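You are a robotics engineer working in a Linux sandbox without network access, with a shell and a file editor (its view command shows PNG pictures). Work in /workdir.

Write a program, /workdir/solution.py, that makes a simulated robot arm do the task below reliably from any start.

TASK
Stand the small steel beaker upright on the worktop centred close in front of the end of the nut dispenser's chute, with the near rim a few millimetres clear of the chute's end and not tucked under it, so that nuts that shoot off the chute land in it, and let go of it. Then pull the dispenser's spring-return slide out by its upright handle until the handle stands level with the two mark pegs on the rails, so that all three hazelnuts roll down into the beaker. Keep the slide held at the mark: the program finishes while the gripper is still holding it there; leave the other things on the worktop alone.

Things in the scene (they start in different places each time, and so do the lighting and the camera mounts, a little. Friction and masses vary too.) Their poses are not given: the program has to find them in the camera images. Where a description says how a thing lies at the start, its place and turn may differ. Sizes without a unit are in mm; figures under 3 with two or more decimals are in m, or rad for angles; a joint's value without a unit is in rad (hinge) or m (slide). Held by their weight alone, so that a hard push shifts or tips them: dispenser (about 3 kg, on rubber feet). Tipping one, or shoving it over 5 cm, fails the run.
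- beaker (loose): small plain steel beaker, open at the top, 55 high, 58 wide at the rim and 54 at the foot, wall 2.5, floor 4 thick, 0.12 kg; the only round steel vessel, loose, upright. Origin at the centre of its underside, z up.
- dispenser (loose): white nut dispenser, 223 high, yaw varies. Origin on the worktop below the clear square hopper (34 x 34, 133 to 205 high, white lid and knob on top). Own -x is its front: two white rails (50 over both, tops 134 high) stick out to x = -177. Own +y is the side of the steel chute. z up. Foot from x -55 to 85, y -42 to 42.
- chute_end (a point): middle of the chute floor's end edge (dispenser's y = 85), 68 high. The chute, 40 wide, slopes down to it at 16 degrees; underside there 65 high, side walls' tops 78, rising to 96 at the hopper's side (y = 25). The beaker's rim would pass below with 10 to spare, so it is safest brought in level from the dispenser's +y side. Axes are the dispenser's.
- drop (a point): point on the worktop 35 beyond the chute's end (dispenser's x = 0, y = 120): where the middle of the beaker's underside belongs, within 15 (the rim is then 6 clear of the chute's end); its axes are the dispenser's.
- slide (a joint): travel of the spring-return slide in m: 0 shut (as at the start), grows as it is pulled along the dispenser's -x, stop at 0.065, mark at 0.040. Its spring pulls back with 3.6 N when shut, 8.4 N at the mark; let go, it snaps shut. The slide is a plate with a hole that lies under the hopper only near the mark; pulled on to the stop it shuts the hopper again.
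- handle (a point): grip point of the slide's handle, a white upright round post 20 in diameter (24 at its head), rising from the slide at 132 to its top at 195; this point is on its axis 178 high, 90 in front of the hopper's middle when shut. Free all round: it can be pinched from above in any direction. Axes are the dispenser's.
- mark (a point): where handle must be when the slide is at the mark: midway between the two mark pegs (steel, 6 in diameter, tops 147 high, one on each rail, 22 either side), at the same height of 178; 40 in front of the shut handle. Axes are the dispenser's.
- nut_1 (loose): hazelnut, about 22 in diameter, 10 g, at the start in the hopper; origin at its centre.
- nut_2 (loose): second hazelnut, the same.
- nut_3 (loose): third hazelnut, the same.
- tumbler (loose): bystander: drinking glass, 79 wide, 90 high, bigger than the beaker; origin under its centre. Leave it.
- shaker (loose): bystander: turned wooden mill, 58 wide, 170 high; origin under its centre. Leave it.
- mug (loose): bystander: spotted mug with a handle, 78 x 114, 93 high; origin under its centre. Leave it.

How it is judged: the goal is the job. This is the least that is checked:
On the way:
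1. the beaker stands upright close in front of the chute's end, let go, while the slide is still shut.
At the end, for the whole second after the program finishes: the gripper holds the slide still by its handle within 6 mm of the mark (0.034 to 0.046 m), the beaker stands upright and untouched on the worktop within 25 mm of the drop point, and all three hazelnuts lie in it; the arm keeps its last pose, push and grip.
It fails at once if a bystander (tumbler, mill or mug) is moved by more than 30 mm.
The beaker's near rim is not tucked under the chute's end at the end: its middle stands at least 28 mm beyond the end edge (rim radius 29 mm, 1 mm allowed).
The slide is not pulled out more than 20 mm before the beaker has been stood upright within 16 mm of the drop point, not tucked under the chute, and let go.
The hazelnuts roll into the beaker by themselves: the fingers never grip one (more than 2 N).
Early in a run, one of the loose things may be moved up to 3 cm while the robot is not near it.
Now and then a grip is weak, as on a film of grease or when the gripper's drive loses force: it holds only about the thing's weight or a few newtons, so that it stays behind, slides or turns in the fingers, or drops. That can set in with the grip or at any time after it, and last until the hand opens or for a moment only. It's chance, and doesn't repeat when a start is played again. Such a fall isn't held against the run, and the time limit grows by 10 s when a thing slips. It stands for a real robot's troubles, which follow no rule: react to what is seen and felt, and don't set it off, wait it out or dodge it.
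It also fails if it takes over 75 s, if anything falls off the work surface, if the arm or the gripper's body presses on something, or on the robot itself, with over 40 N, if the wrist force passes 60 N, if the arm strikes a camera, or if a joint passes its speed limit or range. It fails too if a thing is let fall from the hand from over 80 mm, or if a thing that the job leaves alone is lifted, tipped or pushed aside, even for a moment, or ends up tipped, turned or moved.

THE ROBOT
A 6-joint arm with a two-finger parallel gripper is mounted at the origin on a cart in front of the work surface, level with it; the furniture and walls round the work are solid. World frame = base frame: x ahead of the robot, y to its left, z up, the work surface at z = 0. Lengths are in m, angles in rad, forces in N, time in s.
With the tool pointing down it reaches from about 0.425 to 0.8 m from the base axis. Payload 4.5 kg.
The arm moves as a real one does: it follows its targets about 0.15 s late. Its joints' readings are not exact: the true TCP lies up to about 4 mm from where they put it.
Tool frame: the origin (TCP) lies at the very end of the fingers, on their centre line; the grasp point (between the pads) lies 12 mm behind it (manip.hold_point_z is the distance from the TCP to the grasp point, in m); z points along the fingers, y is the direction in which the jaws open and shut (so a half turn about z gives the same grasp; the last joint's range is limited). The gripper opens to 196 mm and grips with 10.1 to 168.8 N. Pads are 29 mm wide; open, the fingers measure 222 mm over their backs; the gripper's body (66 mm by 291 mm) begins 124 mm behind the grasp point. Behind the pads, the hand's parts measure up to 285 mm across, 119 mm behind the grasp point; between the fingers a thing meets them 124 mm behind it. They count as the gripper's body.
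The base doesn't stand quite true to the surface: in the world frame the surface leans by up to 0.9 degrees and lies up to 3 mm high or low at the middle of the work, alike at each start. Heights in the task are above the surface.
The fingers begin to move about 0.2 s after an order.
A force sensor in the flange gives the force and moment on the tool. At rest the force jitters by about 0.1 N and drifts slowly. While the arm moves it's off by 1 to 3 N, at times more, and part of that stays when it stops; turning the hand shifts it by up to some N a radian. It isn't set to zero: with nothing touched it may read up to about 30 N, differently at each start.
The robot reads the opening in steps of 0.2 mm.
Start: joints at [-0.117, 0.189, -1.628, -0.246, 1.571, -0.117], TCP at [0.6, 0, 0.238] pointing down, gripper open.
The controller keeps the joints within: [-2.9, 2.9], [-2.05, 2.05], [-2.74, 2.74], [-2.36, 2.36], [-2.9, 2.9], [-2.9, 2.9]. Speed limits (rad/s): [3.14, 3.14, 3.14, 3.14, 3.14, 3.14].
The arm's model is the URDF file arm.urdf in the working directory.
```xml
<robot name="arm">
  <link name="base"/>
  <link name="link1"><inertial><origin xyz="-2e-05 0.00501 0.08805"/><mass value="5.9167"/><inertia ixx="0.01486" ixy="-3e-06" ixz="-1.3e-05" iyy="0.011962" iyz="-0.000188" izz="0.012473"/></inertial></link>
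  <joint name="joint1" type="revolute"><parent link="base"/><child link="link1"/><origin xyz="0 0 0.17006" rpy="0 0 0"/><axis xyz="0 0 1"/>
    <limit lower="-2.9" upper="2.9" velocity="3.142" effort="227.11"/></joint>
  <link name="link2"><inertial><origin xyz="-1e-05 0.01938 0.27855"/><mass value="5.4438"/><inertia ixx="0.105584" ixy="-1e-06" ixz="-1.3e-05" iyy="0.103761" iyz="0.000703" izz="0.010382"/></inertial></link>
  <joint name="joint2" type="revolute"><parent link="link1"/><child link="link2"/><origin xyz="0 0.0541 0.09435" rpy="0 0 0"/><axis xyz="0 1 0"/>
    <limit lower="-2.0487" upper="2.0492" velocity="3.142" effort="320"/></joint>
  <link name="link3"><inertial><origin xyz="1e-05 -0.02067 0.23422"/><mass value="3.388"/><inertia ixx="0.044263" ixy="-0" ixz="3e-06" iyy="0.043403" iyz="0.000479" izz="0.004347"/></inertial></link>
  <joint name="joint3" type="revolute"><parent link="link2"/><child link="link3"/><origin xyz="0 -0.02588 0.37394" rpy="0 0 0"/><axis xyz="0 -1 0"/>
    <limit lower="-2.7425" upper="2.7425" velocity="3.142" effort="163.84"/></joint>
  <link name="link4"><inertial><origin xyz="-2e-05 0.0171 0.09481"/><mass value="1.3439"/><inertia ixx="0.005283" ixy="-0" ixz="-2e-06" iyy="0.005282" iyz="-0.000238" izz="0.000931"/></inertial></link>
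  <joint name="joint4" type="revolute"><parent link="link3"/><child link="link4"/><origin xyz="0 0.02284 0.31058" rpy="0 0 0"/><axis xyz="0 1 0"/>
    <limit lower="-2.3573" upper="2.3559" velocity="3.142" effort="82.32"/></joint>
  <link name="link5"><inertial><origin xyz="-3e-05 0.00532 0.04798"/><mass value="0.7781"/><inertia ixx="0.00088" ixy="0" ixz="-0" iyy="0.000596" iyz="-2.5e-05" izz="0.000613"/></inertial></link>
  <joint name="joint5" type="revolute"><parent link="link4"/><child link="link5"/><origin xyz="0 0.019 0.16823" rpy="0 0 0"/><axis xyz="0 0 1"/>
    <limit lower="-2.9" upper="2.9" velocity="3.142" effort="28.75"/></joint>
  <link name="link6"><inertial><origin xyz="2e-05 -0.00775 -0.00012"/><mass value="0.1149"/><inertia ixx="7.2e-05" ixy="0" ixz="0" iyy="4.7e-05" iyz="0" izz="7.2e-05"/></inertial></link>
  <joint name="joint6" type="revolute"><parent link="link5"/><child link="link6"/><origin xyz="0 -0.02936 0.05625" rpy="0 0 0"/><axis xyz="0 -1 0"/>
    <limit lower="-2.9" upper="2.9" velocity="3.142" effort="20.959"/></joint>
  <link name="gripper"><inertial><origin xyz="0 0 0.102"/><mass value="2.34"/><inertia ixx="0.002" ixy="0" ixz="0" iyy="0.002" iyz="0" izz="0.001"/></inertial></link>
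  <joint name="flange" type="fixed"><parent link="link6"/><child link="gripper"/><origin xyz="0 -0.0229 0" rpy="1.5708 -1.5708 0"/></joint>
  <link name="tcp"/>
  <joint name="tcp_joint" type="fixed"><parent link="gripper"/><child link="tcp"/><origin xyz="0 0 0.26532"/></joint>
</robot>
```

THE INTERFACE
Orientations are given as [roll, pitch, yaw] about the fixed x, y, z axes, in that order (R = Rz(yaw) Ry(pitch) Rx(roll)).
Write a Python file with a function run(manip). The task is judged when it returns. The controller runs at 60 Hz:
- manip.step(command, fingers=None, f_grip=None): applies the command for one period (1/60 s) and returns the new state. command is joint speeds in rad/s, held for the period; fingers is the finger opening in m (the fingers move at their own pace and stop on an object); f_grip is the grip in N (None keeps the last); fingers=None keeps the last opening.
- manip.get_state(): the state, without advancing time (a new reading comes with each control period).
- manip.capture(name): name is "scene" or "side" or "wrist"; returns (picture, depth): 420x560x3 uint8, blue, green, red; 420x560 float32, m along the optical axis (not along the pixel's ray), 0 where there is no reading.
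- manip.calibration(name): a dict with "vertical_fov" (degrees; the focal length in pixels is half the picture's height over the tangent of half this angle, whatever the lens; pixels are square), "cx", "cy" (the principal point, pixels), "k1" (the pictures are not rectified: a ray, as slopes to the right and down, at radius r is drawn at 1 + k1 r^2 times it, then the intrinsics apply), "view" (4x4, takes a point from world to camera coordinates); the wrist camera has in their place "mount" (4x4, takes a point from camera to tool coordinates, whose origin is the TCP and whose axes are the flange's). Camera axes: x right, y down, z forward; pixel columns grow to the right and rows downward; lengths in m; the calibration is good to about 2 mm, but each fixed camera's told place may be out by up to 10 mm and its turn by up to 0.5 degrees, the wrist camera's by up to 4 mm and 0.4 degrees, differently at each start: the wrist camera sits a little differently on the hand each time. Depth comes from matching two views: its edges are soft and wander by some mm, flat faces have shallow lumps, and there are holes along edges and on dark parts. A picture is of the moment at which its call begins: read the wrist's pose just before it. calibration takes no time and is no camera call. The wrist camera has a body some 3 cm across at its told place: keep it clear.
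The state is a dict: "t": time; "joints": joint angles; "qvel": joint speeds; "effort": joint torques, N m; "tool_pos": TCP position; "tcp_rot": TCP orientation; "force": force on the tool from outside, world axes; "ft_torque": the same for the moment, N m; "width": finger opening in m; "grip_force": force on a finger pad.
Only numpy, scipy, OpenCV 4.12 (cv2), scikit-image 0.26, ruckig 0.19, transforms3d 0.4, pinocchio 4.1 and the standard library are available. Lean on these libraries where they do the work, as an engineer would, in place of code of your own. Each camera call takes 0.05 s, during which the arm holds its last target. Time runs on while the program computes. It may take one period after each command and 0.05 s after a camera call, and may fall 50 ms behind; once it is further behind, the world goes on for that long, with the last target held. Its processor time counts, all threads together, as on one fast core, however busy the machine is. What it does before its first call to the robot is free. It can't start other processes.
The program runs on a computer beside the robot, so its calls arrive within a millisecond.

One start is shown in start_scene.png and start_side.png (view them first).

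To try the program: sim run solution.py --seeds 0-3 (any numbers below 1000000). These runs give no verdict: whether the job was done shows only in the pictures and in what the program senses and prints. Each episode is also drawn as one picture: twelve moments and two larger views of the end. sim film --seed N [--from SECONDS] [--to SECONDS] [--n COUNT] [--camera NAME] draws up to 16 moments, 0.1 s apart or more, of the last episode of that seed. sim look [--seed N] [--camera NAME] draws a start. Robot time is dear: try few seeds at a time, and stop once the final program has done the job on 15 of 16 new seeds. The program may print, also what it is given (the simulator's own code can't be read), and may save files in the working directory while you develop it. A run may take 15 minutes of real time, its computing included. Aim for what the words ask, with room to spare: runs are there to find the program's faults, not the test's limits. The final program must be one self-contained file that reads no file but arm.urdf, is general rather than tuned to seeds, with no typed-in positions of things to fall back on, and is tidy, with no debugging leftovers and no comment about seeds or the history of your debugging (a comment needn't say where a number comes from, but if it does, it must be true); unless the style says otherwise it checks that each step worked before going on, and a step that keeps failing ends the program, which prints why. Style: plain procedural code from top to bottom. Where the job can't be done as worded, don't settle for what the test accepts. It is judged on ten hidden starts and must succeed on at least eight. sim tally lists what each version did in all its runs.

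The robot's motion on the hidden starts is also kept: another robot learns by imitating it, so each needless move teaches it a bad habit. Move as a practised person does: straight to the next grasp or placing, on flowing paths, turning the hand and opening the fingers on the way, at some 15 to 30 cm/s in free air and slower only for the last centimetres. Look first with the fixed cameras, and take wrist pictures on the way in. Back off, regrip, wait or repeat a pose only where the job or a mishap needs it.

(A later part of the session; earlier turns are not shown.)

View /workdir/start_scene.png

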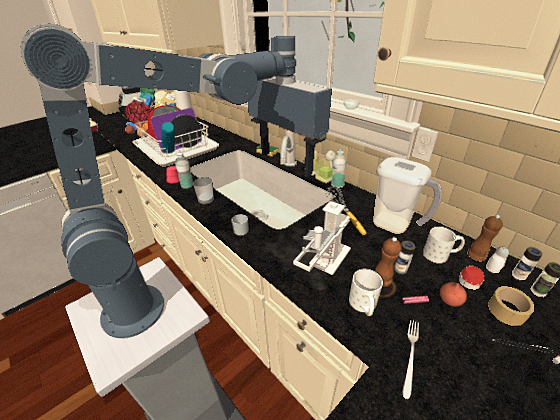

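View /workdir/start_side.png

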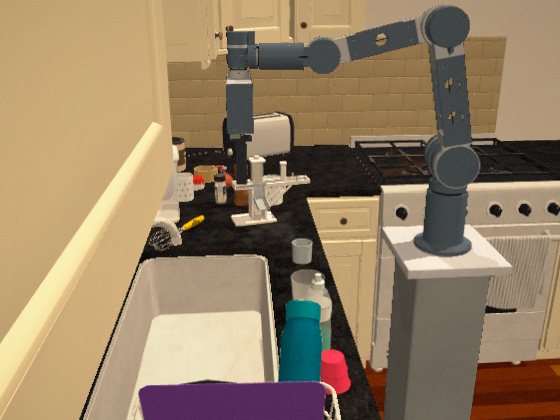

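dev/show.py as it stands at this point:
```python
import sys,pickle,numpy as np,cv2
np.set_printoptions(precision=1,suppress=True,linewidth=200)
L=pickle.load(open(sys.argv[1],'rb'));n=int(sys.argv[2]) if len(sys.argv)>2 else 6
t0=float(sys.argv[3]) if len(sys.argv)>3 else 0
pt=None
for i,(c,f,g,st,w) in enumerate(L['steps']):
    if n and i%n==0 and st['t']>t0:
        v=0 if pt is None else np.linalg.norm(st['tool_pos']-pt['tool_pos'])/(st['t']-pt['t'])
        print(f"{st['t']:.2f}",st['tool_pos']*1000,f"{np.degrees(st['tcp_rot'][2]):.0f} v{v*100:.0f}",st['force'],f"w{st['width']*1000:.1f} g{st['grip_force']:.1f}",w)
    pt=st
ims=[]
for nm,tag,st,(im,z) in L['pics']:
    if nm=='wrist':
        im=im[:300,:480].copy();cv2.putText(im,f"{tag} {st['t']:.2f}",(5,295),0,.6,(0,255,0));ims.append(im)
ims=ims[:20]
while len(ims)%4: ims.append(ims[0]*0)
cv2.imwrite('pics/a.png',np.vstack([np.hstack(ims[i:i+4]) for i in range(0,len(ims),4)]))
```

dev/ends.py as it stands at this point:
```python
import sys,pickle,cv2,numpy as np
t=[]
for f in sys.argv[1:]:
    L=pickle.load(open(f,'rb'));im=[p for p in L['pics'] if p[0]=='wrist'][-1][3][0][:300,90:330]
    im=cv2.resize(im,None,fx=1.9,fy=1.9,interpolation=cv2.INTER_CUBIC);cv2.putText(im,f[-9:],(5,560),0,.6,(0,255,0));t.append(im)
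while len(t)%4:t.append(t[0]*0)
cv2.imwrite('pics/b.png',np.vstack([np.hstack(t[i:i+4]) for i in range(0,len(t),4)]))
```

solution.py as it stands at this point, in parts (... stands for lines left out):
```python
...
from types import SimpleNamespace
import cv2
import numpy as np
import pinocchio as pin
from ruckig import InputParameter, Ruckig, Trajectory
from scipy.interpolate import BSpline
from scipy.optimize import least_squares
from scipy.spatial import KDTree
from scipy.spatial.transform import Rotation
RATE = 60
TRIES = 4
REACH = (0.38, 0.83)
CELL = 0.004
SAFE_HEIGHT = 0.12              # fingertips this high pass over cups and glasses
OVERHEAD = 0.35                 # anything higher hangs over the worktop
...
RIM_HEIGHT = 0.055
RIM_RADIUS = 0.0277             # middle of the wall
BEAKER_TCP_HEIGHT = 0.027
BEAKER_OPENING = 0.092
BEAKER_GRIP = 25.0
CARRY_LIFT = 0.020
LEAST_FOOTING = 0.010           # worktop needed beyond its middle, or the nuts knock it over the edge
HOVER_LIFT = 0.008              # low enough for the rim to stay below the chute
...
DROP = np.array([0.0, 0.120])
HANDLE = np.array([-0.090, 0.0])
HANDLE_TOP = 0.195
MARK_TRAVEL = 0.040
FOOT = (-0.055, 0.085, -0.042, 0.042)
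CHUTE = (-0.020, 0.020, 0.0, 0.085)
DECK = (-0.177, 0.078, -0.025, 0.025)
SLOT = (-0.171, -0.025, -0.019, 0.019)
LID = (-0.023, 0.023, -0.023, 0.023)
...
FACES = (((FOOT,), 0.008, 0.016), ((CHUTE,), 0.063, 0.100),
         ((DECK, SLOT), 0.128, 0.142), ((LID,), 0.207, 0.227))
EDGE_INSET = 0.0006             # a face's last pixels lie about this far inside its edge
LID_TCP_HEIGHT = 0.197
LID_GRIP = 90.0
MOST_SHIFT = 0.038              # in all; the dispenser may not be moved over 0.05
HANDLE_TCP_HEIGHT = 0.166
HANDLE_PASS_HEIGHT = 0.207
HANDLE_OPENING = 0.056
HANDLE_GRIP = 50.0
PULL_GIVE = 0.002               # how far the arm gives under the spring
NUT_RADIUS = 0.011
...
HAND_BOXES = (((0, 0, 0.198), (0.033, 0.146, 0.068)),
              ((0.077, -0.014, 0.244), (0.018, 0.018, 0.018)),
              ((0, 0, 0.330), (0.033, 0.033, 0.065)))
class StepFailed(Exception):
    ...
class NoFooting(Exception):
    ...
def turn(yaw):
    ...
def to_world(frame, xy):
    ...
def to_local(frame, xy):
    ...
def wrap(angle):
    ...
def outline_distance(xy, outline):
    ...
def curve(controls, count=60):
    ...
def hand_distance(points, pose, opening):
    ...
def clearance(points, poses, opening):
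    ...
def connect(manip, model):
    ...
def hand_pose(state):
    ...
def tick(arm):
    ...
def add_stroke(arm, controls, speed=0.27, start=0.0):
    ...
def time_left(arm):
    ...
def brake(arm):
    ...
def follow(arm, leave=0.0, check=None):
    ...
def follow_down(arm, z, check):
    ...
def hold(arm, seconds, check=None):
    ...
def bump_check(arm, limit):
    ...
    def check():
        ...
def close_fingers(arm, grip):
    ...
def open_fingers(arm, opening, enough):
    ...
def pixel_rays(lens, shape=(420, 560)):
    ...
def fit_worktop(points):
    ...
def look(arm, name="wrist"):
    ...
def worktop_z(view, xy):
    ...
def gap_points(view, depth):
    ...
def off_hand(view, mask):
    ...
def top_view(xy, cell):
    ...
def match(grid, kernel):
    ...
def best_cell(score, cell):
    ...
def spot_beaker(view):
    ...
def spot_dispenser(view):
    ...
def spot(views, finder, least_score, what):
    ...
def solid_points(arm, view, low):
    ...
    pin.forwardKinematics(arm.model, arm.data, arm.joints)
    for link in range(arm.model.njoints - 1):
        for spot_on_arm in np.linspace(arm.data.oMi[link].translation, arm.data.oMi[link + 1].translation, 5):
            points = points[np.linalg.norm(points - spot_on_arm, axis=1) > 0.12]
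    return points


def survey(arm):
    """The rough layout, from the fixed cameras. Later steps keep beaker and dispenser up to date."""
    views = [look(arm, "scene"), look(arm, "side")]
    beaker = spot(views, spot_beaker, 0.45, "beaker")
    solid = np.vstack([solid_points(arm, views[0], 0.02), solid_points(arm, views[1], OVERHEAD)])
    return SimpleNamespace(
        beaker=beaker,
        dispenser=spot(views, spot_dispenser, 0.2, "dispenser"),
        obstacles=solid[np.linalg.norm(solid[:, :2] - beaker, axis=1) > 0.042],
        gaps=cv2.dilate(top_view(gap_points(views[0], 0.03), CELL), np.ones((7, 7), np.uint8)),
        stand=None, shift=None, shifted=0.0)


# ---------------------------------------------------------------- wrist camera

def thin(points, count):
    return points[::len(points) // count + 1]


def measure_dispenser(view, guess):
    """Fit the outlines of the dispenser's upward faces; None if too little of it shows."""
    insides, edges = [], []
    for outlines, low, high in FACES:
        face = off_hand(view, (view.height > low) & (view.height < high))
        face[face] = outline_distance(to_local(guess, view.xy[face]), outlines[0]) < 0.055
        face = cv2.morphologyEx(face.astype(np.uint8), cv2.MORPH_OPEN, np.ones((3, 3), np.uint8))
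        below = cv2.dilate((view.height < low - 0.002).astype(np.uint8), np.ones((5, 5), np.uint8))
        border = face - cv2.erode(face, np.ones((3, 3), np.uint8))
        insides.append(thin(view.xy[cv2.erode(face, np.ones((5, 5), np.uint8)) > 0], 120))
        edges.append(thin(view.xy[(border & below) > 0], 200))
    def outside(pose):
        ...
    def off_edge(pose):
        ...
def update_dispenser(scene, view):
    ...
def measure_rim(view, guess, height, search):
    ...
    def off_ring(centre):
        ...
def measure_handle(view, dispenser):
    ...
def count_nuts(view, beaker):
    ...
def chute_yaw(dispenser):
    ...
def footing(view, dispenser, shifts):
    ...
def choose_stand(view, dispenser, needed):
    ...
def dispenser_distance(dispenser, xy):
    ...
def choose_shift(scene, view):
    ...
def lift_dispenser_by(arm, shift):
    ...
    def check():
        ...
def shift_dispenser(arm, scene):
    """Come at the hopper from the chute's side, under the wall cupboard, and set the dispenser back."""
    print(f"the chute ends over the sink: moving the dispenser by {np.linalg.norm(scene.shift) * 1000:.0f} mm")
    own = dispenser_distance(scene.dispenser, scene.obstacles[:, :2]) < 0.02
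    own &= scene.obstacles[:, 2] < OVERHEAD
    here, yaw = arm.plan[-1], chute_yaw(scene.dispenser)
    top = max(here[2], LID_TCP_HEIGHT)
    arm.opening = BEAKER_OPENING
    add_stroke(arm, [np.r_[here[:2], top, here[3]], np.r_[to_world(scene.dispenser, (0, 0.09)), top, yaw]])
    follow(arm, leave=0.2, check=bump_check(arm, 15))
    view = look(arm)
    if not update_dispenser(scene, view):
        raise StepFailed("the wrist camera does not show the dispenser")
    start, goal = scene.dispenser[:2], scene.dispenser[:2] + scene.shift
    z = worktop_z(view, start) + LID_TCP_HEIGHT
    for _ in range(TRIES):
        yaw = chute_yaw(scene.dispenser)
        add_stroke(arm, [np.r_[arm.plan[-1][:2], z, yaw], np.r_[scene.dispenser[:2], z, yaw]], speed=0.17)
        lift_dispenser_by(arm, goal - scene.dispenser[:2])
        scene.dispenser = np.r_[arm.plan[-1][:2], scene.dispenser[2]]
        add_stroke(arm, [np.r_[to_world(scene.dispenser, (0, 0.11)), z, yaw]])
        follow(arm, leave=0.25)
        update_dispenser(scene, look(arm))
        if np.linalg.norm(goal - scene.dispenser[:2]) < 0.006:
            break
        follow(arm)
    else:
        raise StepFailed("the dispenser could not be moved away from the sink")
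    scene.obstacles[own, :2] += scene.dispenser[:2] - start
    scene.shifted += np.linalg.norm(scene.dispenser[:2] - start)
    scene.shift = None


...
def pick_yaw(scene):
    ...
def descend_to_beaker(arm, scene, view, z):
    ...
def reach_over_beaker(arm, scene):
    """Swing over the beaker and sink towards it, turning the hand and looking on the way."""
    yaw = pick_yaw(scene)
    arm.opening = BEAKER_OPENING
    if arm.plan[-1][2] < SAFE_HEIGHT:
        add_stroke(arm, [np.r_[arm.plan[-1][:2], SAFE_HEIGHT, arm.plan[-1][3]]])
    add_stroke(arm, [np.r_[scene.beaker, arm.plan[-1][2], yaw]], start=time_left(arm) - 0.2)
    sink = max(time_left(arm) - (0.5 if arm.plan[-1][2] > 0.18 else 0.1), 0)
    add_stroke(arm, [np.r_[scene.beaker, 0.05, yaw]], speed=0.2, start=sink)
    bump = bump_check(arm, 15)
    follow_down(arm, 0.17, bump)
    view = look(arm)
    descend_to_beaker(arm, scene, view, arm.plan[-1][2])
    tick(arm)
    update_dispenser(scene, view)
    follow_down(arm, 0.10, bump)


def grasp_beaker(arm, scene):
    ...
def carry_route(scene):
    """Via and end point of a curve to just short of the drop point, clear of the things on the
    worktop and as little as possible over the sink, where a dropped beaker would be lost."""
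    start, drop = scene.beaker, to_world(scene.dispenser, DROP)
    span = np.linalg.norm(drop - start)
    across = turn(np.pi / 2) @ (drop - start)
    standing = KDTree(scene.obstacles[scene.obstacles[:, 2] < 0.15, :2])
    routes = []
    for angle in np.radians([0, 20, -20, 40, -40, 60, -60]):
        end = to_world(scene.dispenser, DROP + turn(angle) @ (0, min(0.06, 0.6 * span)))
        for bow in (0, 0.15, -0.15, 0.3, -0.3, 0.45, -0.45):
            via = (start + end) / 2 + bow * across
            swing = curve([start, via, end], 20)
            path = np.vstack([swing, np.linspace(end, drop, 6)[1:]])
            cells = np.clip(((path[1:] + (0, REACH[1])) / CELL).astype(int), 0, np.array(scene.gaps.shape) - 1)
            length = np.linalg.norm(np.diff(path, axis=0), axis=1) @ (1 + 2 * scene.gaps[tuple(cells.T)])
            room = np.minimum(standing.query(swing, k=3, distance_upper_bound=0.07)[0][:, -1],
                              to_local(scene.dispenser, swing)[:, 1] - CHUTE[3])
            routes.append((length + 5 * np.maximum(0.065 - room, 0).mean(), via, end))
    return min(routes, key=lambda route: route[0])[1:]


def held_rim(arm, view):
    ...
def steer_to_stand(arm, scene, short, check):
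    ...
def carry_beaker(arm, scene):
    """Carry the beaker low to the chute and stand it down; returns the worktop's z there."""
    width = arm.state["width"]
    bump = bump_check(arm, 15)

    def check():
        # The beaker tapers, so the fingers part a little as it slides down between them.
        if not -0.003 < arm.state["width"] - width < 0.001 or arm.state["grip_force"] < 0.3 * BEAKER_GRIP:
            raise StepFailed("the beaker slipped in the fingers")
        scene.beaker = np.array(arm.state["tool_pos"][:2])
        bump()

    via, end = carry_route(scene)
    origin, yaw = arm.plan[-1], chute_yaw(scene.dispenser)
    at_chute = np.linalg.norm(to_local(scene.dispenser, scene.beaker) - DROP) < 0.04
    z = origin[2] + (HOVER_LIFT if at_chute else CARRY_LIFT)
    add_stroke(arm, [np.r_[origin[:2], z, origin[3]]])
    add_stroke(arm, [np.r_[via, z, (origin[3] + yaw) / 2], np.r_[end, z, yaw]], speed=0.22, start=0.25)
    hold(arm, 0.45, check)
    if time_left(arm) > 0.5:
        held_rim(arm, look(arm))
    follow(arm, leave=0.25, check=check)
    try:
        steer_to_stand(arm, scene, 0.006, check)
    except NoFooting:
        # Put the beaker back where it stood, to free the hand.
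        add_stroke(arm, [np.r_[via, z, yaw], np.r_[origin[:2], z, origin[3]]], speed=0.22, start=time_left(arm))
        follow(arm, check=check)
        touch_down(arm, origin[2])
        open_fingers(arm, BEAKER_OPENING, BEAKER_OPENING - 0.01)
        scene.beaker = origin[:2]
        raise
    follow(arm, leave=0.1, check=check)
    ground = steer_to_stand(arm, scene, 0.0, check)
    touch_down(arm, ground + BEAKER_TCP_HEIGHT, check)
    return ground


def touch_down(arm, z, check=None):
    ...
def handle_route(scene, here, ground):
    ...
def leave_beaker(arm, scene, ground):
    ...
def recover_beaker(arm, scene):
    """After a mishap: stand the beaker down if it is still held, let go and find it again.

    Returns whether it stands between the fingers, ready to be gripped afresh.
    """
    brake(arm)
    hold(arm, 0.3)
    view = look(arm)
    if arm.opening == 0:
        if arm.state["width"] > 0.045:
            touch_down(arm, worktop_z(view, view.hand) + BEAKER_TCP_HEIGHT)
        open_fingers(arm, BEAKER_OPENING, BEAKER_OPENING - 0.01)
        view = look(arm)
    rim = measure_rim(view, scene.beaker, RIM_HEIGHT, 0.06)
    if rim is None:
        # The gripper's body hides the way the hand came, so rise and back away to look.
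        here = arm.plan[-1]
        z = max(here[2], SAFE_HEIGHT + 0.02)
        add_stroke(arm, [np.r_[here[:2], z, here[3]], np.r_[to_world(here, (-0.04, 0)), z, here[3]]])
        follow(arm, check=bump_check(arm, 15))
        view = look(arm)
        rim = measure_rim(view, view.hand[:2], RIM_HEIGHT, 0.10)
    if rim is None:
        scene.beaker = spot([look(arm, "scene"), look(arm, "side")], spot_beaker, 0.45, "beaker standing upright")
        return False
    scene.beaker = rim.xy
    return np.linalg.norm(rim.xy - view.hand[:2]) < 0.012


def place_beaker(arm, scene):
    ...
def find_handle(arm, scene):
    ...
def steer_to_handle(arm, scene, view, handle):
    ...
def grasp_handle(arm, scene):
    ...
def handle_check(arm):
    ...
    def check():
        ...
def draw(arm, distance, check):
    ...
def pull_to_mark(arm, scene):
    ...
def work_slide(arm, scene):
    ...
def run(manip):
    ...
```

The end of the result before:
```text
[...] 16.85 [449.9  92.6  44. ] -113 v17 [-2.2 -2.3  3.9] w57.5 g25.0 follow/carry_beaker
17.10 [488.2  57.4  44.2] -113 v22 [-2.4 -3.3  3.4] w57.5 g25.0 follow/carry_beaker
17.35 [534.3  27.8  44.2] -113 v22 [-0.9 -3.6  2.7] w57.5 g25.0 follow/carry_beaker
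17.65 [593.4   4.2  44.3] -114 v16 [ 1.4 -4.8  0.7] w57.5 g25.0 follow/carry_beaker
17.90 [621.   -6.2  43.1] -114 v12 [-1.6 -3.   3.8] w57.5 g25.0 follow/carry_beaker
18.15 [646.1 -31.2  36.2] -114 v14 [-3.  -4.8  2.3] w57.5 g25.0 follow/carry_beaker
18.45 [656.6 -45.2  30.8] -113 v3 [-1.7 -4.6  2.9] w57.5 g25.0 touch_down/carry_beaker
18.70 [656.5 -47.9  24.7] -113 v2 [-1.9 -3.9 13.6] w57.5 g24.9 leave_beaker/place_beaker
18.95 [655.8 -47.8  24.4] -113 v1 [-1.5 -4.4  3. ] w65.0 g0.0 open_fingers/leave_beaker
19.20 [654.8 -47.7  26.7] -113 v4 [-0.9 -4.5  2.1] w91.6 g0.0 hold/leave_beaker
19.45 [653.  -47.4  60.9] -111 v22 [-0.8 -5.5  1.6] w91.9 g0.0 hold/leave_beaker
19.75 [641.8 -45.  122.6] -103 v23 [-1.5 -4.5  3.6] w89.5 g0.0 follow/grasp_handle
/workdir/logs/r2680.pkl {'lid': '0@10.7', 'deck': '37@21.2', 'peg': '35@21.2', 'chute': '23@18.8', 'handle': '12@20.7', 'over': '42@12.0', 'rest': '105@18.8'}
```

```bash
cd /workdir; python - <<'E'
s=open('solution.py').read()
def rep(a,b):
    global s
    assert s.count(a)==1,a
    s=s.replace(a,b)
a=s.index("def survey");b=s.index("# ---------------------------------------------------------------- wrist camera")
s=s[:a]+'''def survey(arm):
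    """The rough layout, seen from the start pose. Later steps keep it up to date."""
    fixed, wrist = [look(arm, "scene"), look(arm, "side")], look(arm)
    beaker = spot(fixed, spot_beaker, 0.45, "beaker")
    solid = np.vstack([solid_points(arm, fixed[0], 0.02), solid_points(arm, fixed[1], OVERHEAD)])
    gaps = top_view(np.vstack([gap_points(fixed[0], 0.03), gap_points(wrist, 0.01)]), CELL)
    return SimpleNamespace(
        beaker=beaker,
        dispenser=spot(fixed, spot_dispenser, 0.2, "dispenser"),
        obstacles=solid[np.linalg.norm(solid[:, :2] - beaker, axis=1) > 0.042],
        gaps=cv2.dilate(gaps, np.ones((9, 9), np.uint8)),
        first_view=wrist,
        firm=beaker,        # the last place on the beaker's way with worktop under it
        stand=None,         # where the beaker is to stand, in the dispenser's frame
        shift=None,         # the move the dispenser needs first, if any
        shifted=0.0)


def over_gap(scene, xy):
    """Whether places lie over the sink, or too near its edge or the worktop's."""
    cells = np.clip(((xy + (0, REACH[1])) / CELL).astype(int), 0, np.array(scene.gaps.shape) - 1)
    return scene.gaps[cells[..., 0], cells[..., 1]] > 0


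'''+s[b:]
rep('''            cells = np.clip(((path[1:] + (0, REACH[1])) / CELL).astype(int), 0, np.array(scene.gaps.shape) - 1)
''','')
rep("scene.gaps[tuple(cells.T)]","over_gap(scene, path[1:])")
rep('''    view = look(arm)
    if update_dispenser(scene, view) and choose_stand''','''    view = scene.first_view
    if update_dispenser(scene, view) and choose_stand''')
rep('''        scene.beaker = np.array(arm.state["tool_pos"][:2])
''','''        scene.beaker = np.array(arm.state["tool_pos"][:2])
        if not over_gap(scene, scene.beaker):
            scene.firm = scene.beaker
''')
rep('''    via, end = carry_route(scene)
''','''    scene.firm = scene.beaker
    via, end = carry_route(scene)
''')
rep('''        if arm.state["width"] > 0.045:
            touch_down(arm, worktop_z(view, view.hand) + BEAKER_TCP_HEIGHT)
''','''        if arm.state["width"] > 0.045:
            here = arm.plan[-1]
            if over_gap(scene, here[:2]):
                z = here[2] + CARRY_LIFT
                add_stroke(arm, [np.r_[here[:2], z, here[3]], np.r_[scene.firm, z, here[3]]], speed=0.17)
                follow(arm)
                scene.beaker = scene.firm
            touch_down(arm, worktop_z(view, scene.beaker) + BEAKER_TCP_HEIGHT)
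''')
open('solution.py','w').write(s)
w=open('dev/wrap.txt').read().replace("st=manip.step(c,f,g);","""st=manip.step(c,f,g)
        if g==25 and f==0 and st['grip_force']>20 and st['tool_pos'][0]>.57 and not L.get('hit'): L['hit']=1;st=dict(st,grip_force=2.)
        """)
open('dev/fault_d.py','w').write(s+w)
E
sim run dev/fault_d.py --seeds 104 | tee /tmp/o.txt; f=$(grep -o "/workdir/logs/r.*pkl" /tmp/o.txt); python dev/show.py $f 15 9.5 | head -32; awk 'length>120' solution.py
```

```text
seed 104: ran (21.88 s, 0.62 s of it while the program computed)
  peaks (forces smoothed over 0.04 s; joint_speed as a share of its limit): {'wrist_N': 30.81, 'joint_speed': 0.66}
  printed:
    the chute ends over the sink: moving the dispenser by 21 mm
    9.9 s: the beaker slipped in the fingers; trying again
    beaker stands +0.8 mm across and -0.2 mm out from the drop point
    slide held at 40.6 mm, three nuts in the beaker
    /workdir/logs/r2728.pkl
seed 104 drawn, picture: /workdir/pics/film_67_104.png
1 run
9.70 [521.   45.9  44.4] -113 v22 [-1.5 -4.5  2.9] w57.5 g25.0 follow/carry_beaker
9.95 [570.5  21.9  44.4] -113 v22 [-2.1 -5.5  2.3] w57.5 g2.0 follow/carry_beaker
10.20 [606.8   4.   44.4] -114 v6 [ 0.3 -4.4  2.1] w57.5 g25.0 hold/recover_beaker
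10.50 [609.2   2.8  44.4] -114 v2 [-1.4 -4.   1.5] w57.5 g25.0 follow/recover_beaker
10.75 [590.8  11.5  56.8] -114 v16 [-1.4 -5.6  2.7] w57.5 g25.0 follow/recover_beaker
11.00 [554.   29.7  62.5] -114 v17 [-0.9 -5.2  2.1] w57.5 g25.0 follow/recover_beaker
11.25 [518.7  46.9  63.8] -114 v12 [-1.5 -3.9  3. ] w57.5 g25.0 follow/recover_beaker
11.50 [509.1  51.8  63.7] -114 v1 [-1.4 -4.2  2.8] w57.5 g25.0 touch_down/recover_beaker
11.75 [508.7  52.1  57.5] -114 v3 [-1.9 -3.9  3.6] w57.5 g25.0 touch_down/recover_beaker
12.00 [508.5  52.2  49.7] -114 v3 [-2.6 -4.   3. ] w57.5 g25.0 touch_down/recover_beaker
12.25 [508.5  52.2  42.1] -114 v3 [-1.  -3.6  2.3] w57.5 g25.0 touch_down/recover_beaker
12.50 [508.5  52.2  34.6] -114 v3 [-1.3 -4.6  3.4] w57.5 g25.0 touch_down/recover_beaker
12.75 [508.5  52.3  27.1] -114 v3 [-2.1 -3.9  3.1] w57.5 g25.0 touch_down/recover_beaker
13.00 [509.5  52.3  24.5] -114 v1 [ 0.2 -4.3  9.2] w57.5 g24.9 open_fingers/recover_beaker
13.35 [508.   52.4  24.5] -114 v0 [-1.2 -3.9  3.6] w91.6 g0.0 follow/grasp_beaker
13.60 [509.1  52.2  24.5] -114 v1 [-1.5 -4.1  3.5] w91.9 g0.0 close_fingers/grasp_beaker
13.85 [509.5  51.8  24.2] -114 v0 [-2.  -3.6  4.8] w57.4 g24.9 close_fingers/grasp_beaker
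14.10 [508.9  51.6  25.4] -114 v3 [-1.9 -3.8  1.6] w57.4 g25.0 hold/carry_beaker
14.40 [514.5  49.3  43.1] -114 v6 [-0.9 -4.2  2.5] w57.4 g25.0 follow/carry_beaker
14.65 [541.9  36.2  44.7] -114 v20 [-3.7 -2.5  3.8] w57.4 g25.0 follow/carry_beaker
14.95 [598.    8.8  45. ] -114 v17 [ 0.9 -4.7  3.1] w57.4 g25.0 follow/carry_beaker
15.20 [624.3  -6.3  43.7] -114 v12 [-1.8 -3.   2.4] w57.4 g25.0 follow/carry_beaker
15.45 [649.2 -32.   36.7] -114 v14 [-1.1 -3.5  3.3] w57.4 g25.0 follow/carry_beaker
15.75 [659.3 -45.8  31.2] -113 v3 [-2.5 -4.2  2. ] w57.4 g25.0 touch_down/carry_beaker
16.00 [658.9 -49.4  24.5] -113 v3 [-1.8 -4.1  3.2] w57.4 g25.0 touch_down/carry_beaker
16.25 [658.9 -49.5  24.2] -113 v1 [-1.4 -4.4  4.2] w60.0 g0.0 open_fingers/leave_beaker
16.50 [658.  -49.4  25.2] -113 v2 [-2.3 -5.1  2.3] w91.4 g0.0 hold/leave_beaker
16.75 [656.5 -49.2  53.4] -112 v20 [-0.9 -3.3  1.5] w91.9 g0.0 hold/leave_beaker
17.05 [646.6 -47.1 114.7] -105 v22 [-0.6 -4.1  1.6] w91.9 g0.0 follow/grasp_handle
17.30 [627.8 -43.9 170.1] -91 v22 [ 1.2 -3.3  4.3] w57.5 g0.0 follow/grasp_handle
17.55 [595.8 -52.7 202.5] -69 v17 [ 2.1 -4.   4. ] w56.1 g0.0 follow/grasp_handle
17.80 [558.8 -78.1 204.9] -45 v19 [-0.2 -2.4  2.6] w56.1 g0.0 follow/grasp_handle
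```

```bash
cd /workdir; sim run solution.py --seeds 200-215 | tee /tmp/f.txt | grep -v -e drawn -e printed; python - <<'E'
import cv2,glob,numpy as np,re
fs=[l.split()[-1] for l in open('/tmp/f.txt') if 'drawn' in l]
t=[]
for f in fs:
    im=cv2.imread(f);w=cv2.resize(im[675:1000,60:420],(468,422));cv2.putText(w,f.split('_')[-1],(5,410),0,.7,(0,255,0));t.append(w)
while len(t)%4:t.append(t[0]*0)
cv2.imwrite('pics/b.png',np.vstack([np.hstack(t[i:i+4]) for i in range(0,len(t),4)]))
E
```

View /workdir/pics/b.png

```text
seed 200: ran (13.02 s, 0.97 s of it while the program computed)
  peaks (forces smoothed over 0.04 s; joint_speed as a share of its limit): {'wrist_N': 10.29, 'joint_speed': 0.65}
    beaker stands +0.8 mm across and -0.3 mm out from the drop point
    slide held at 38.7 mm, three nuts in the beaker
seed 201: ran (12.05 s, 0.68 s of it while the program computed)
  peaks (forces smoothed over 0.04 s; joint_speed as a share of its limit): {'wrist_N': 11.36, 'joint_speed': 0.63}
    beaker stands +1.5 mm across and -0.9 mm out from the drop point
    slide held at 39.2 mm, three nuts in the beaker
seed 202: ran (12.55 s, 0.72 s of it while the program computed)
  peaks (forces smoothed over 0.04 s; joint_speed as a share of its limit): {'wrist_N': 11.18, 'joint_speed': 0.65}
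    beaker stands +0.5 mm across and -1.2 mm out from the drop point
    slide held at 38.9 mm, three nuts in the beaker
seed 203: ran (12.95 s, 0.82 s of it while the program computed)
  peaks (forces smoothed over 0.04 s; joint_speed as a share of its limit): {'wrist_N': 9.95, 'joint_speed': 0.64}
    beaker stands +1.2 mm across and -2.3 mm out from the drop point
    slide held at 39.5 mm, three nuts in the beaker
seed 204: ran (12.26 s, 0.74 s of it while the program computed)
  peaks (forces smoothed over 0.04 s; joint_speed as a share of its limit): {'wrist_N': 10.61, 'joint_speed': 0.64}
    beaker stands -0.2 mm across and +1.1 mm out from the drop point
    slide held at 38.2 mm, three nuts in the beaker
seed 205: ran (12.07 s, 0.48 s of it while the program computed)
  peaks (forces smoothed over 0.04 s; joint_speed as a share of its limit): {'wrist_N': 10.48, 'joint_speed': 0.62}
    beaker stands +0.8 mm across and -0.9 mm out from the drop point
    slide held at 39.9 mm, three nuts in the beaker
seed 206: ran (13.58 s, 0.77 s of it while the program computed)
  peaks (forces smoothed over 0.04 s; joint_speed as a share of its limit): {'wrist_N': 11.91, 'joint_speed': 0.65}
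    beaker stands +1.5 mm across and -1.6 mm out from the drop point
    slide held at 40.5 mm, three nuts in the beaker
seed 207: ran (12.34 s, 0.66 s of it while the program computed)
  peaks (forces smoothed over 0.04 s; joint_speed as a share of its limit): {'wrist_N': 10.72, 'joint_speed': 0.64}
    beaker stands +1.1 mm across and -1.6 mm out from the drop point
    slide held at 39.5 mm, three nuts in the beaker
seed 208: ran (17.37 s, 0.39 s of it while the program computed)
  peaks (forces smoothed over 0.04 s; joint_speed as a share of its limit): {'wrist_N': 30.66, 'joint_speed': 0.63}
    the chute ends over the sink: moving the dispenser by 18 mm
    beaker stands +2.2 mm across and -2.1 mm out from the drop point
    slide held at 40.3 mm, three nuts in the beaker
seed 209: ran (12.13 s, 0.32 s of it while the program computed)
  peaks (forces smoothed over 0.04 s; joint_speed as a share of its limit): {'wrist_N': 10.33, 'joint_speed': 0.65}
    beaker stands +1.0 mm across and -0.6 mm out from the drop point
    slide held at 39.7 mm, three nuts in the beaker
seed 210: ran (19.22 s, 0.62 s of it while the program computed)
  peaks (forces smoothed over 0.04 s; joint_speed as a share of its limit): {'wrist_N': 30.7, 'joint_speed': 0.62}
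    the chute ends over the sink: moving the dispenser by 18 mm
    8.5 s: the beaker slipped in the fingers; trying again
    beaker stands +1.3 mm across and -0.4 mm out from the drop point
    slide held at 39.9 mm, three nuts in the beaker
seed 211: ran (11.03 s, 0.63 s of it while the program computed)
  peaks (forces smoothed over 0.04 s; joint_speed as a share of its limit): {'wrist_N': 10.39, 'joint_speed': 0.65}
    beaker stands +0.1 mm across and -2.2 mm out from the drop point
    slide held at 38.5 mm, three nuts in the beaker
seed 212: ran (11.32 s, 0.37 s of it while the program computed)
  peaks (forces smoothed over 0.04 s; joint_speed as a share of its limit): {'wrist_N': 10.74, 'joint_speed': 0.65}
    beaker stands +1.1 mm across and -0.7 mm out from the drop point
    slide held at 38.2 mm, three nuts in the beaker
seed 213: ran (17.54 s, 0.69 s of it while the program computed)
  peaks (forces smoothed over 0.04 s; joint_speed as a share of its limit): {'wrist_N': 30.83, 'joint_speed': 0.64}
    the chute ends over the sink: moving the dispenser by 23 mm
    beaker stands +1.8 mm across and -0.4 mm out from the drop point
    slide held at 40.9 mm, three nuts in the beaker
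seed 214: ran (11.2 s, 0.33 s of it while the program computed)
  peaks (forces smoothed over 0.04 s; joint_speed as a share of its limit): {'wrist_N': 12.85, 'joint_speed': 0.64}
    beaker stands +1.0 mm across and -1.4 mm out from the drop point
    slide held at 40.1 mm, three nuts in the beaker
seed 215: ran (12.37 s, 0.35 s of it while the program computed)
  peaks (forces smoothed over 0.04 s; joint_speed as a share of its limit): {'wrist_N': 11.46, 'joint_speed': 0.64}
    beaker stands +1.0 mm across and -1.1 mm out from the drop point
    slide held at 38.9 mm, three nuts in the beaker
16 run
```

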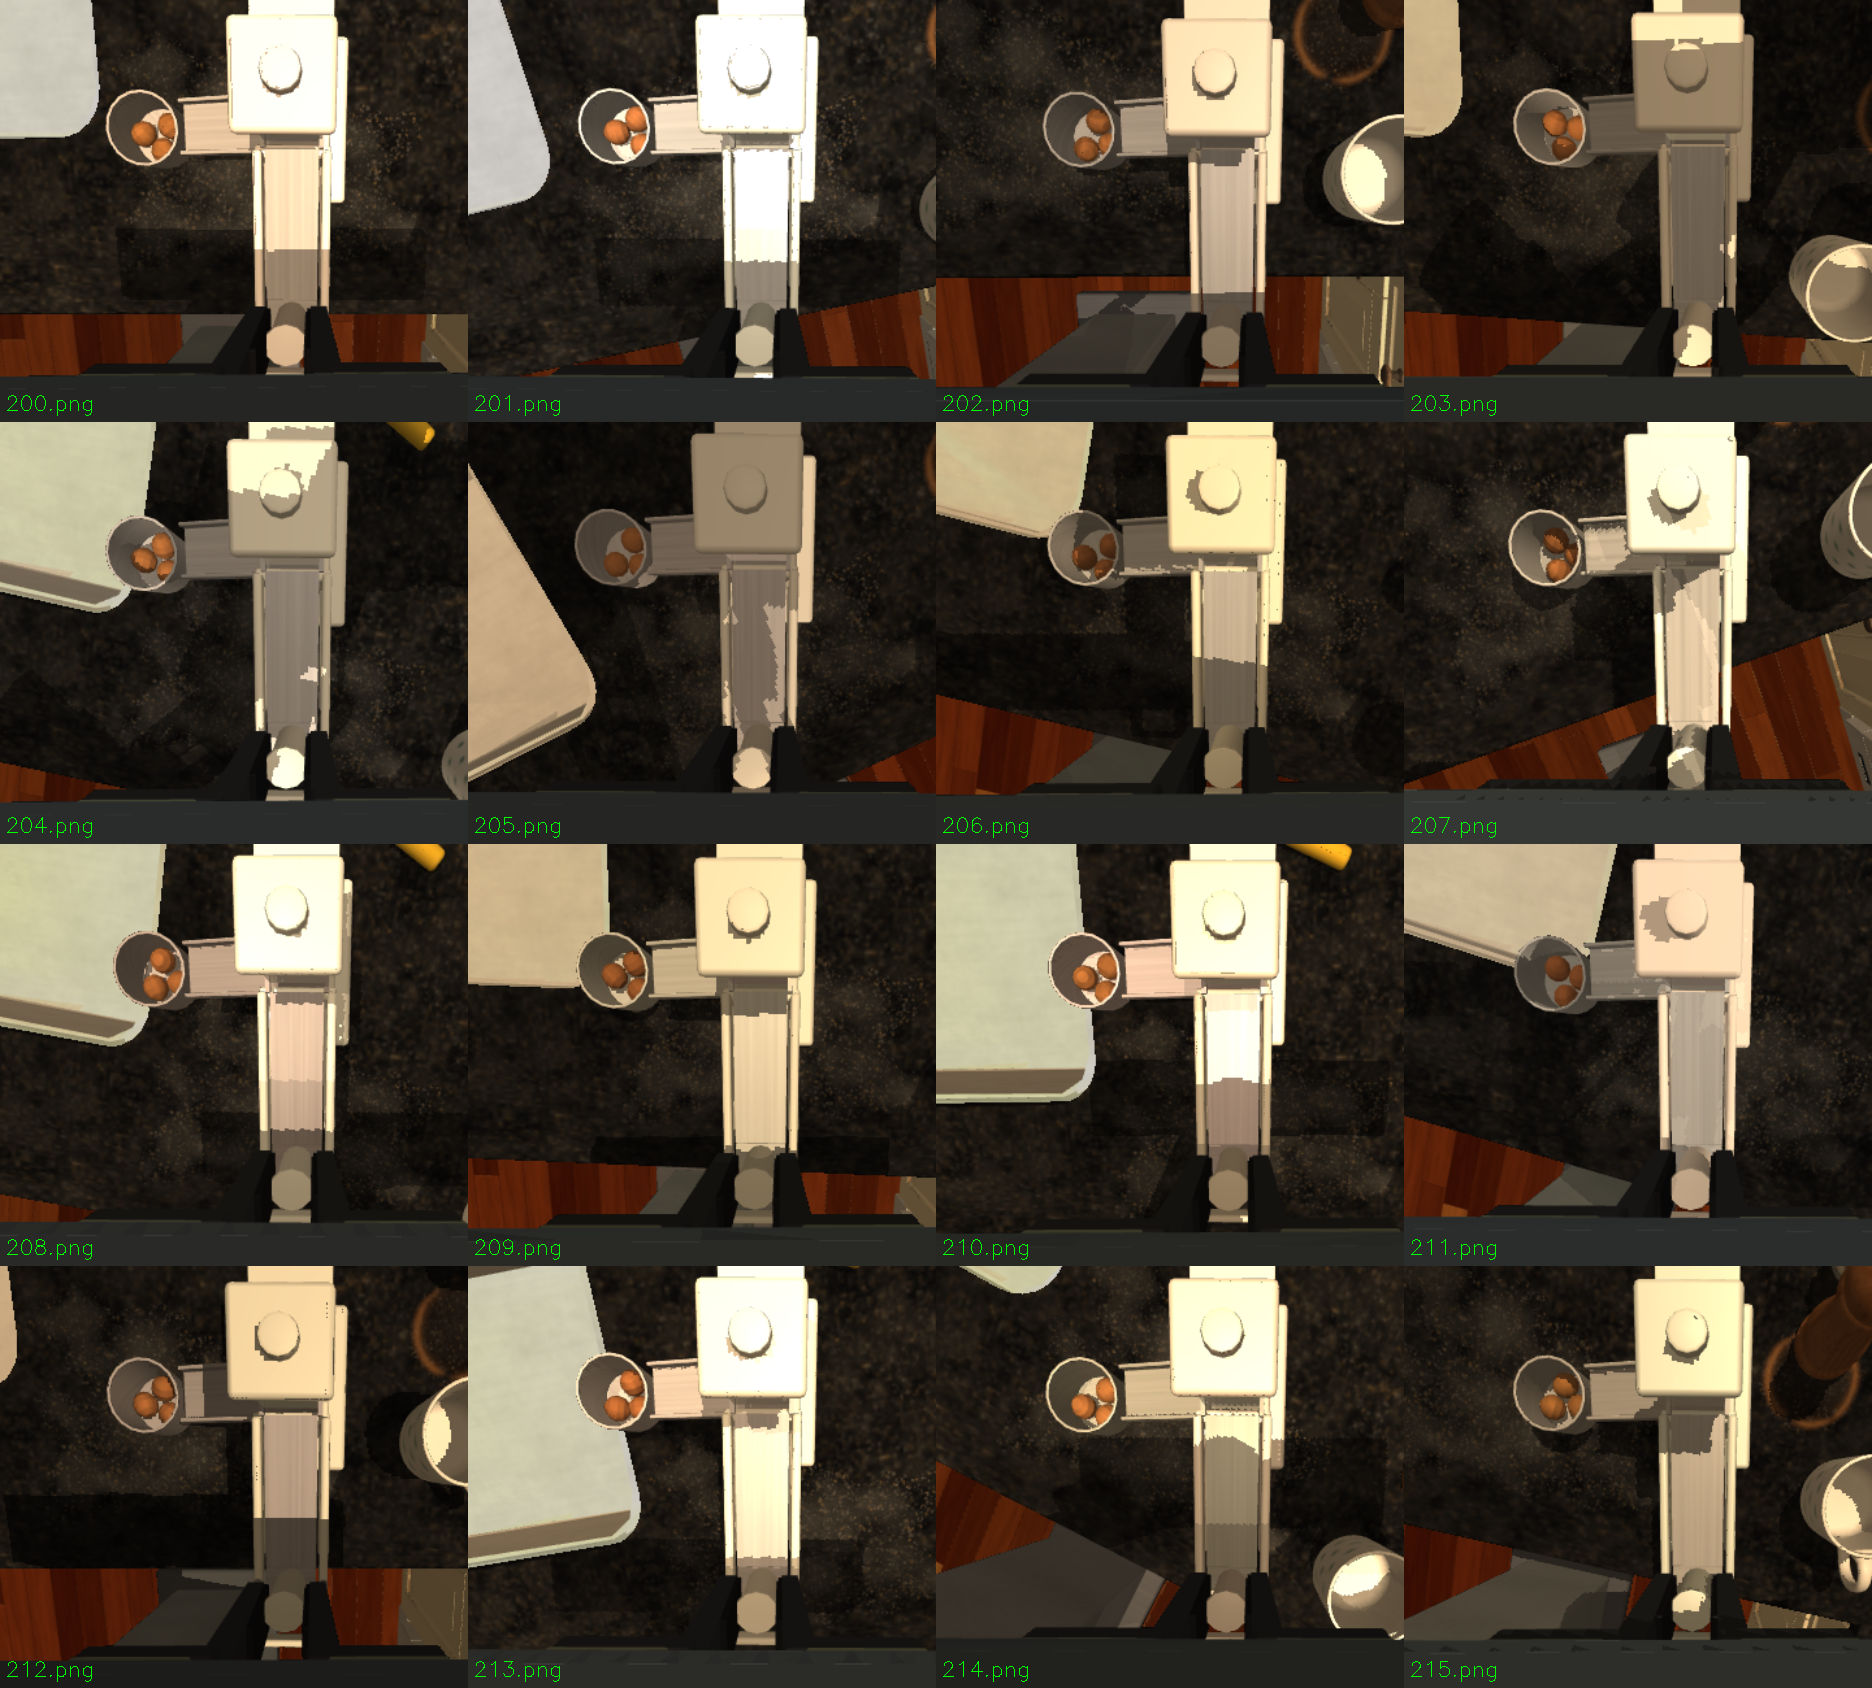

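```bash
cd /workdir; sim film --seed 210 --from 7.6 --to 10.6 --n 16 --camera wrist; sim tally | tail -25; grep -n -i -E "seed|debug|pickle|open\(" solution.py; wc -l solution.py; sed -n 1,62p solution.py
```

```text
picture: /workdir/pics/part_1_210.png
versions 1-3: 8 runs
version 4, dev/try.py: 1 runs, on seeds 1; peak wrist force 9 N, highest fall 37 mm, largest shift of a thing to be left alone 0 mm
version 5, dev/try.py: 4 runs, on seeds 0-3; peak wrist force 11 N, highest fall 145 mm, largest shift of a thing to be left alone 0 mm
version 6, dev/grab.py: 24 runs, on seeds 6-29; peak wrist force 0 N, highest fall 0 mm, largest shift of a thing to be left alone 0 mm
version 7, dev/try.py: 6 runs, on seeds 0,5,10,19,23,26; peak wrist force 13 N, highest fall 37 mm, largest shift of a thing to be left alone 0 mm
version 8, dev/fault_c.py: 1 runs, on seeds 6; peak wrist force 11 N, highest fall 30 mm, largest shift of a thing to be left alone 0 mm
version 9, dev/fault_a.py: 1 runs, on seeds 4; peak wrist force 11 N, highest fall 31 mm, largest shift of a thing to be left alone 0 mm
version 10, dev/fault_b.py: 1 runs, on seeds 9; peak wrist force 11 N, highest fall 31 mm, largest shift of a thing to be left alone 0 mm
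version 11, solution.py: 16 runs, on seeds 100-115; peak wrist force 14 N, highest fall 220 mm, largest shift of a thing to be left alone 0 mm
version 12, dev/try.py: 3 runs, on seeds 0,104,110; peak wrist force 31 N, highest fall 33 mm, largest shift of a thing to be left alone 0 mm
version 13, dev/late.py: 1 runs, on seeds 104; peak wrist force 31 N, highest fall 38 mm, largest shift of a thing to be left alone 0 mm
version 14, dev/fault_d.py: 1 runs, on seeds 104; peak wrist force 31 N, highest fall 32 mm, largest shift of a thing to be left alone 0 mm
version 15, solution.py as it stands: 16 runs, on seeds 200-215; peak wrist force 31 N, highest fall 38 mm, largest shift of a thing to be left alone 0 mm
1048 solution.py
"""Stand the beaker in front of the nut dispenser's chute, then hold the slide at its mark.

If the chute ends over the sink, the dispenser is first set back a little from it.
The fixed cameras give the rough layout and wrist pictures taken on the way refine it.
The hand always points down, so a hand pose is (x, y, z, yaw); the dispenser's pose is
(x, y, yaw). Lengths are in m, and a "height" is measured from the worktop.
"""
from types import SimpleNamespace

import cv2
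import numpy as np
import pinocchio as pin
from ruckig import InputParameter, Ruckig, Trajectory
from scipy.interpolate import BSpline
from scipy.optimize import least_squares
from scipy.spatial import KDTree
from scipy.spatial.transform import Rotation

RATE = 60
TRIES = 4
REACH = (0.38, 0.83)
CELL = 0.004
SAFE_HEIGHT = 0.12              # fingertips this high pass over cups and glasses
OVERHEAD = 0.35                 # anything higher hangs over the worktop

# Beaker
RIM_HEIGHT = 0.055
RIM_RADIUS = 0.0277             # middle of the wall
BEAKER_TCP_HEIGHT = 0.027
BEAKER_OPENING = 0.092
BEAKER_GRIP = 25.0
CARRY_LIFT = 0.020
LEAST_FOOTING = 0.010           # worktop needed beyond its middle, or the nuts knock it over the edge
HOVER_LIFT = 0.008              # low enough for the rim to stay below the chute

# Dispenser, in its own frame. An outline is (x from, x to, y from, y to).
DROP = np.array([0.0, 0.120])
HANDLE = np.array([-0.090, 0.0])
HANDLE_TOP = 0.195
MARK_TRAVEL = 0.040
FOOT = (-0.055, 0.085, -0.042, 0.042)
CHUTE = (-0.020, 0.020, 0.0, 0.085)
DECK = (-0.177, 0.078, -0.025, 0.025)
SLOT = (-0.171, -0.025, -0.019, 0.019)
LID = (-0.023, 0.023, -0.023, 0.023)
# Each upward face: its outlines, outermost first, and the band of heights it lies in.
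FACES = (((FOOT,), 0.008, 0.016), ((CHUTE,), 0.063, 0.100),
         ((DECK, SLOT), 0.128, 0.142), ((LID,), 0.207, 0.227))
EDGE_INSET = 0.0006             # a face's last pixels lie about this far inside its edge
LID_TCP_HEIGHT = 0.197
LID_GRIP = 90.0
MOST_SHIFT = 0.038              # in all; the dispenser may not be moved over 0.05
HANDLE_TCP_HEIGHT = 0.166
HANDLE_PASS_HEIGHT = 0.207
HANDLE_OPENING = 0.056
HANDLE_GRIP = 50.0
PULL_GIVE = 0.002               # how far the arm gives under the spring
NUT_RADIUS = 0.011

# Hand above the fingers, as boxes (centre, half size) about the TCP with z up:
# gripper body, wrist camera, wrist.
HAND_BOXES = (((0, 0, 0.198), (0.033, 0.146, 0.068)),
```

View /workdir/pics/part_1_210.png

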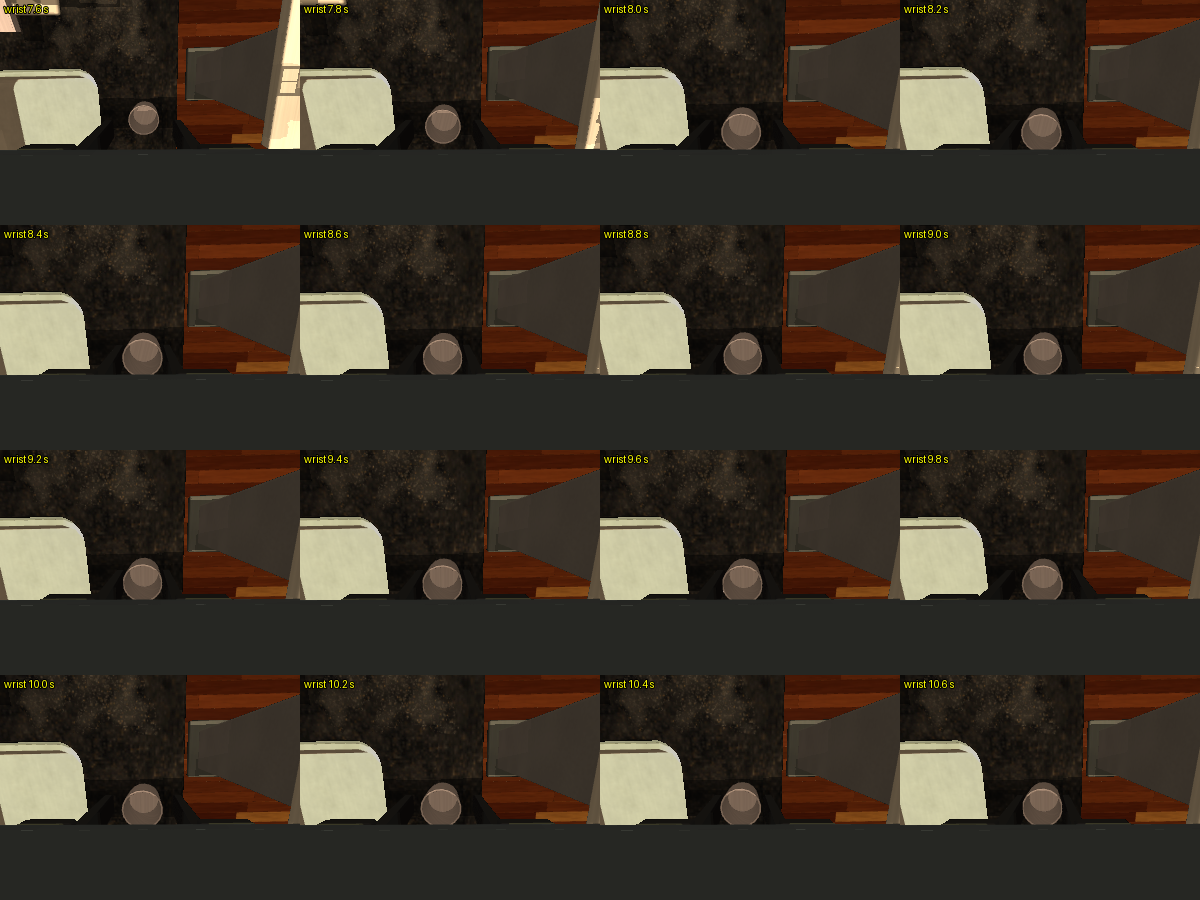

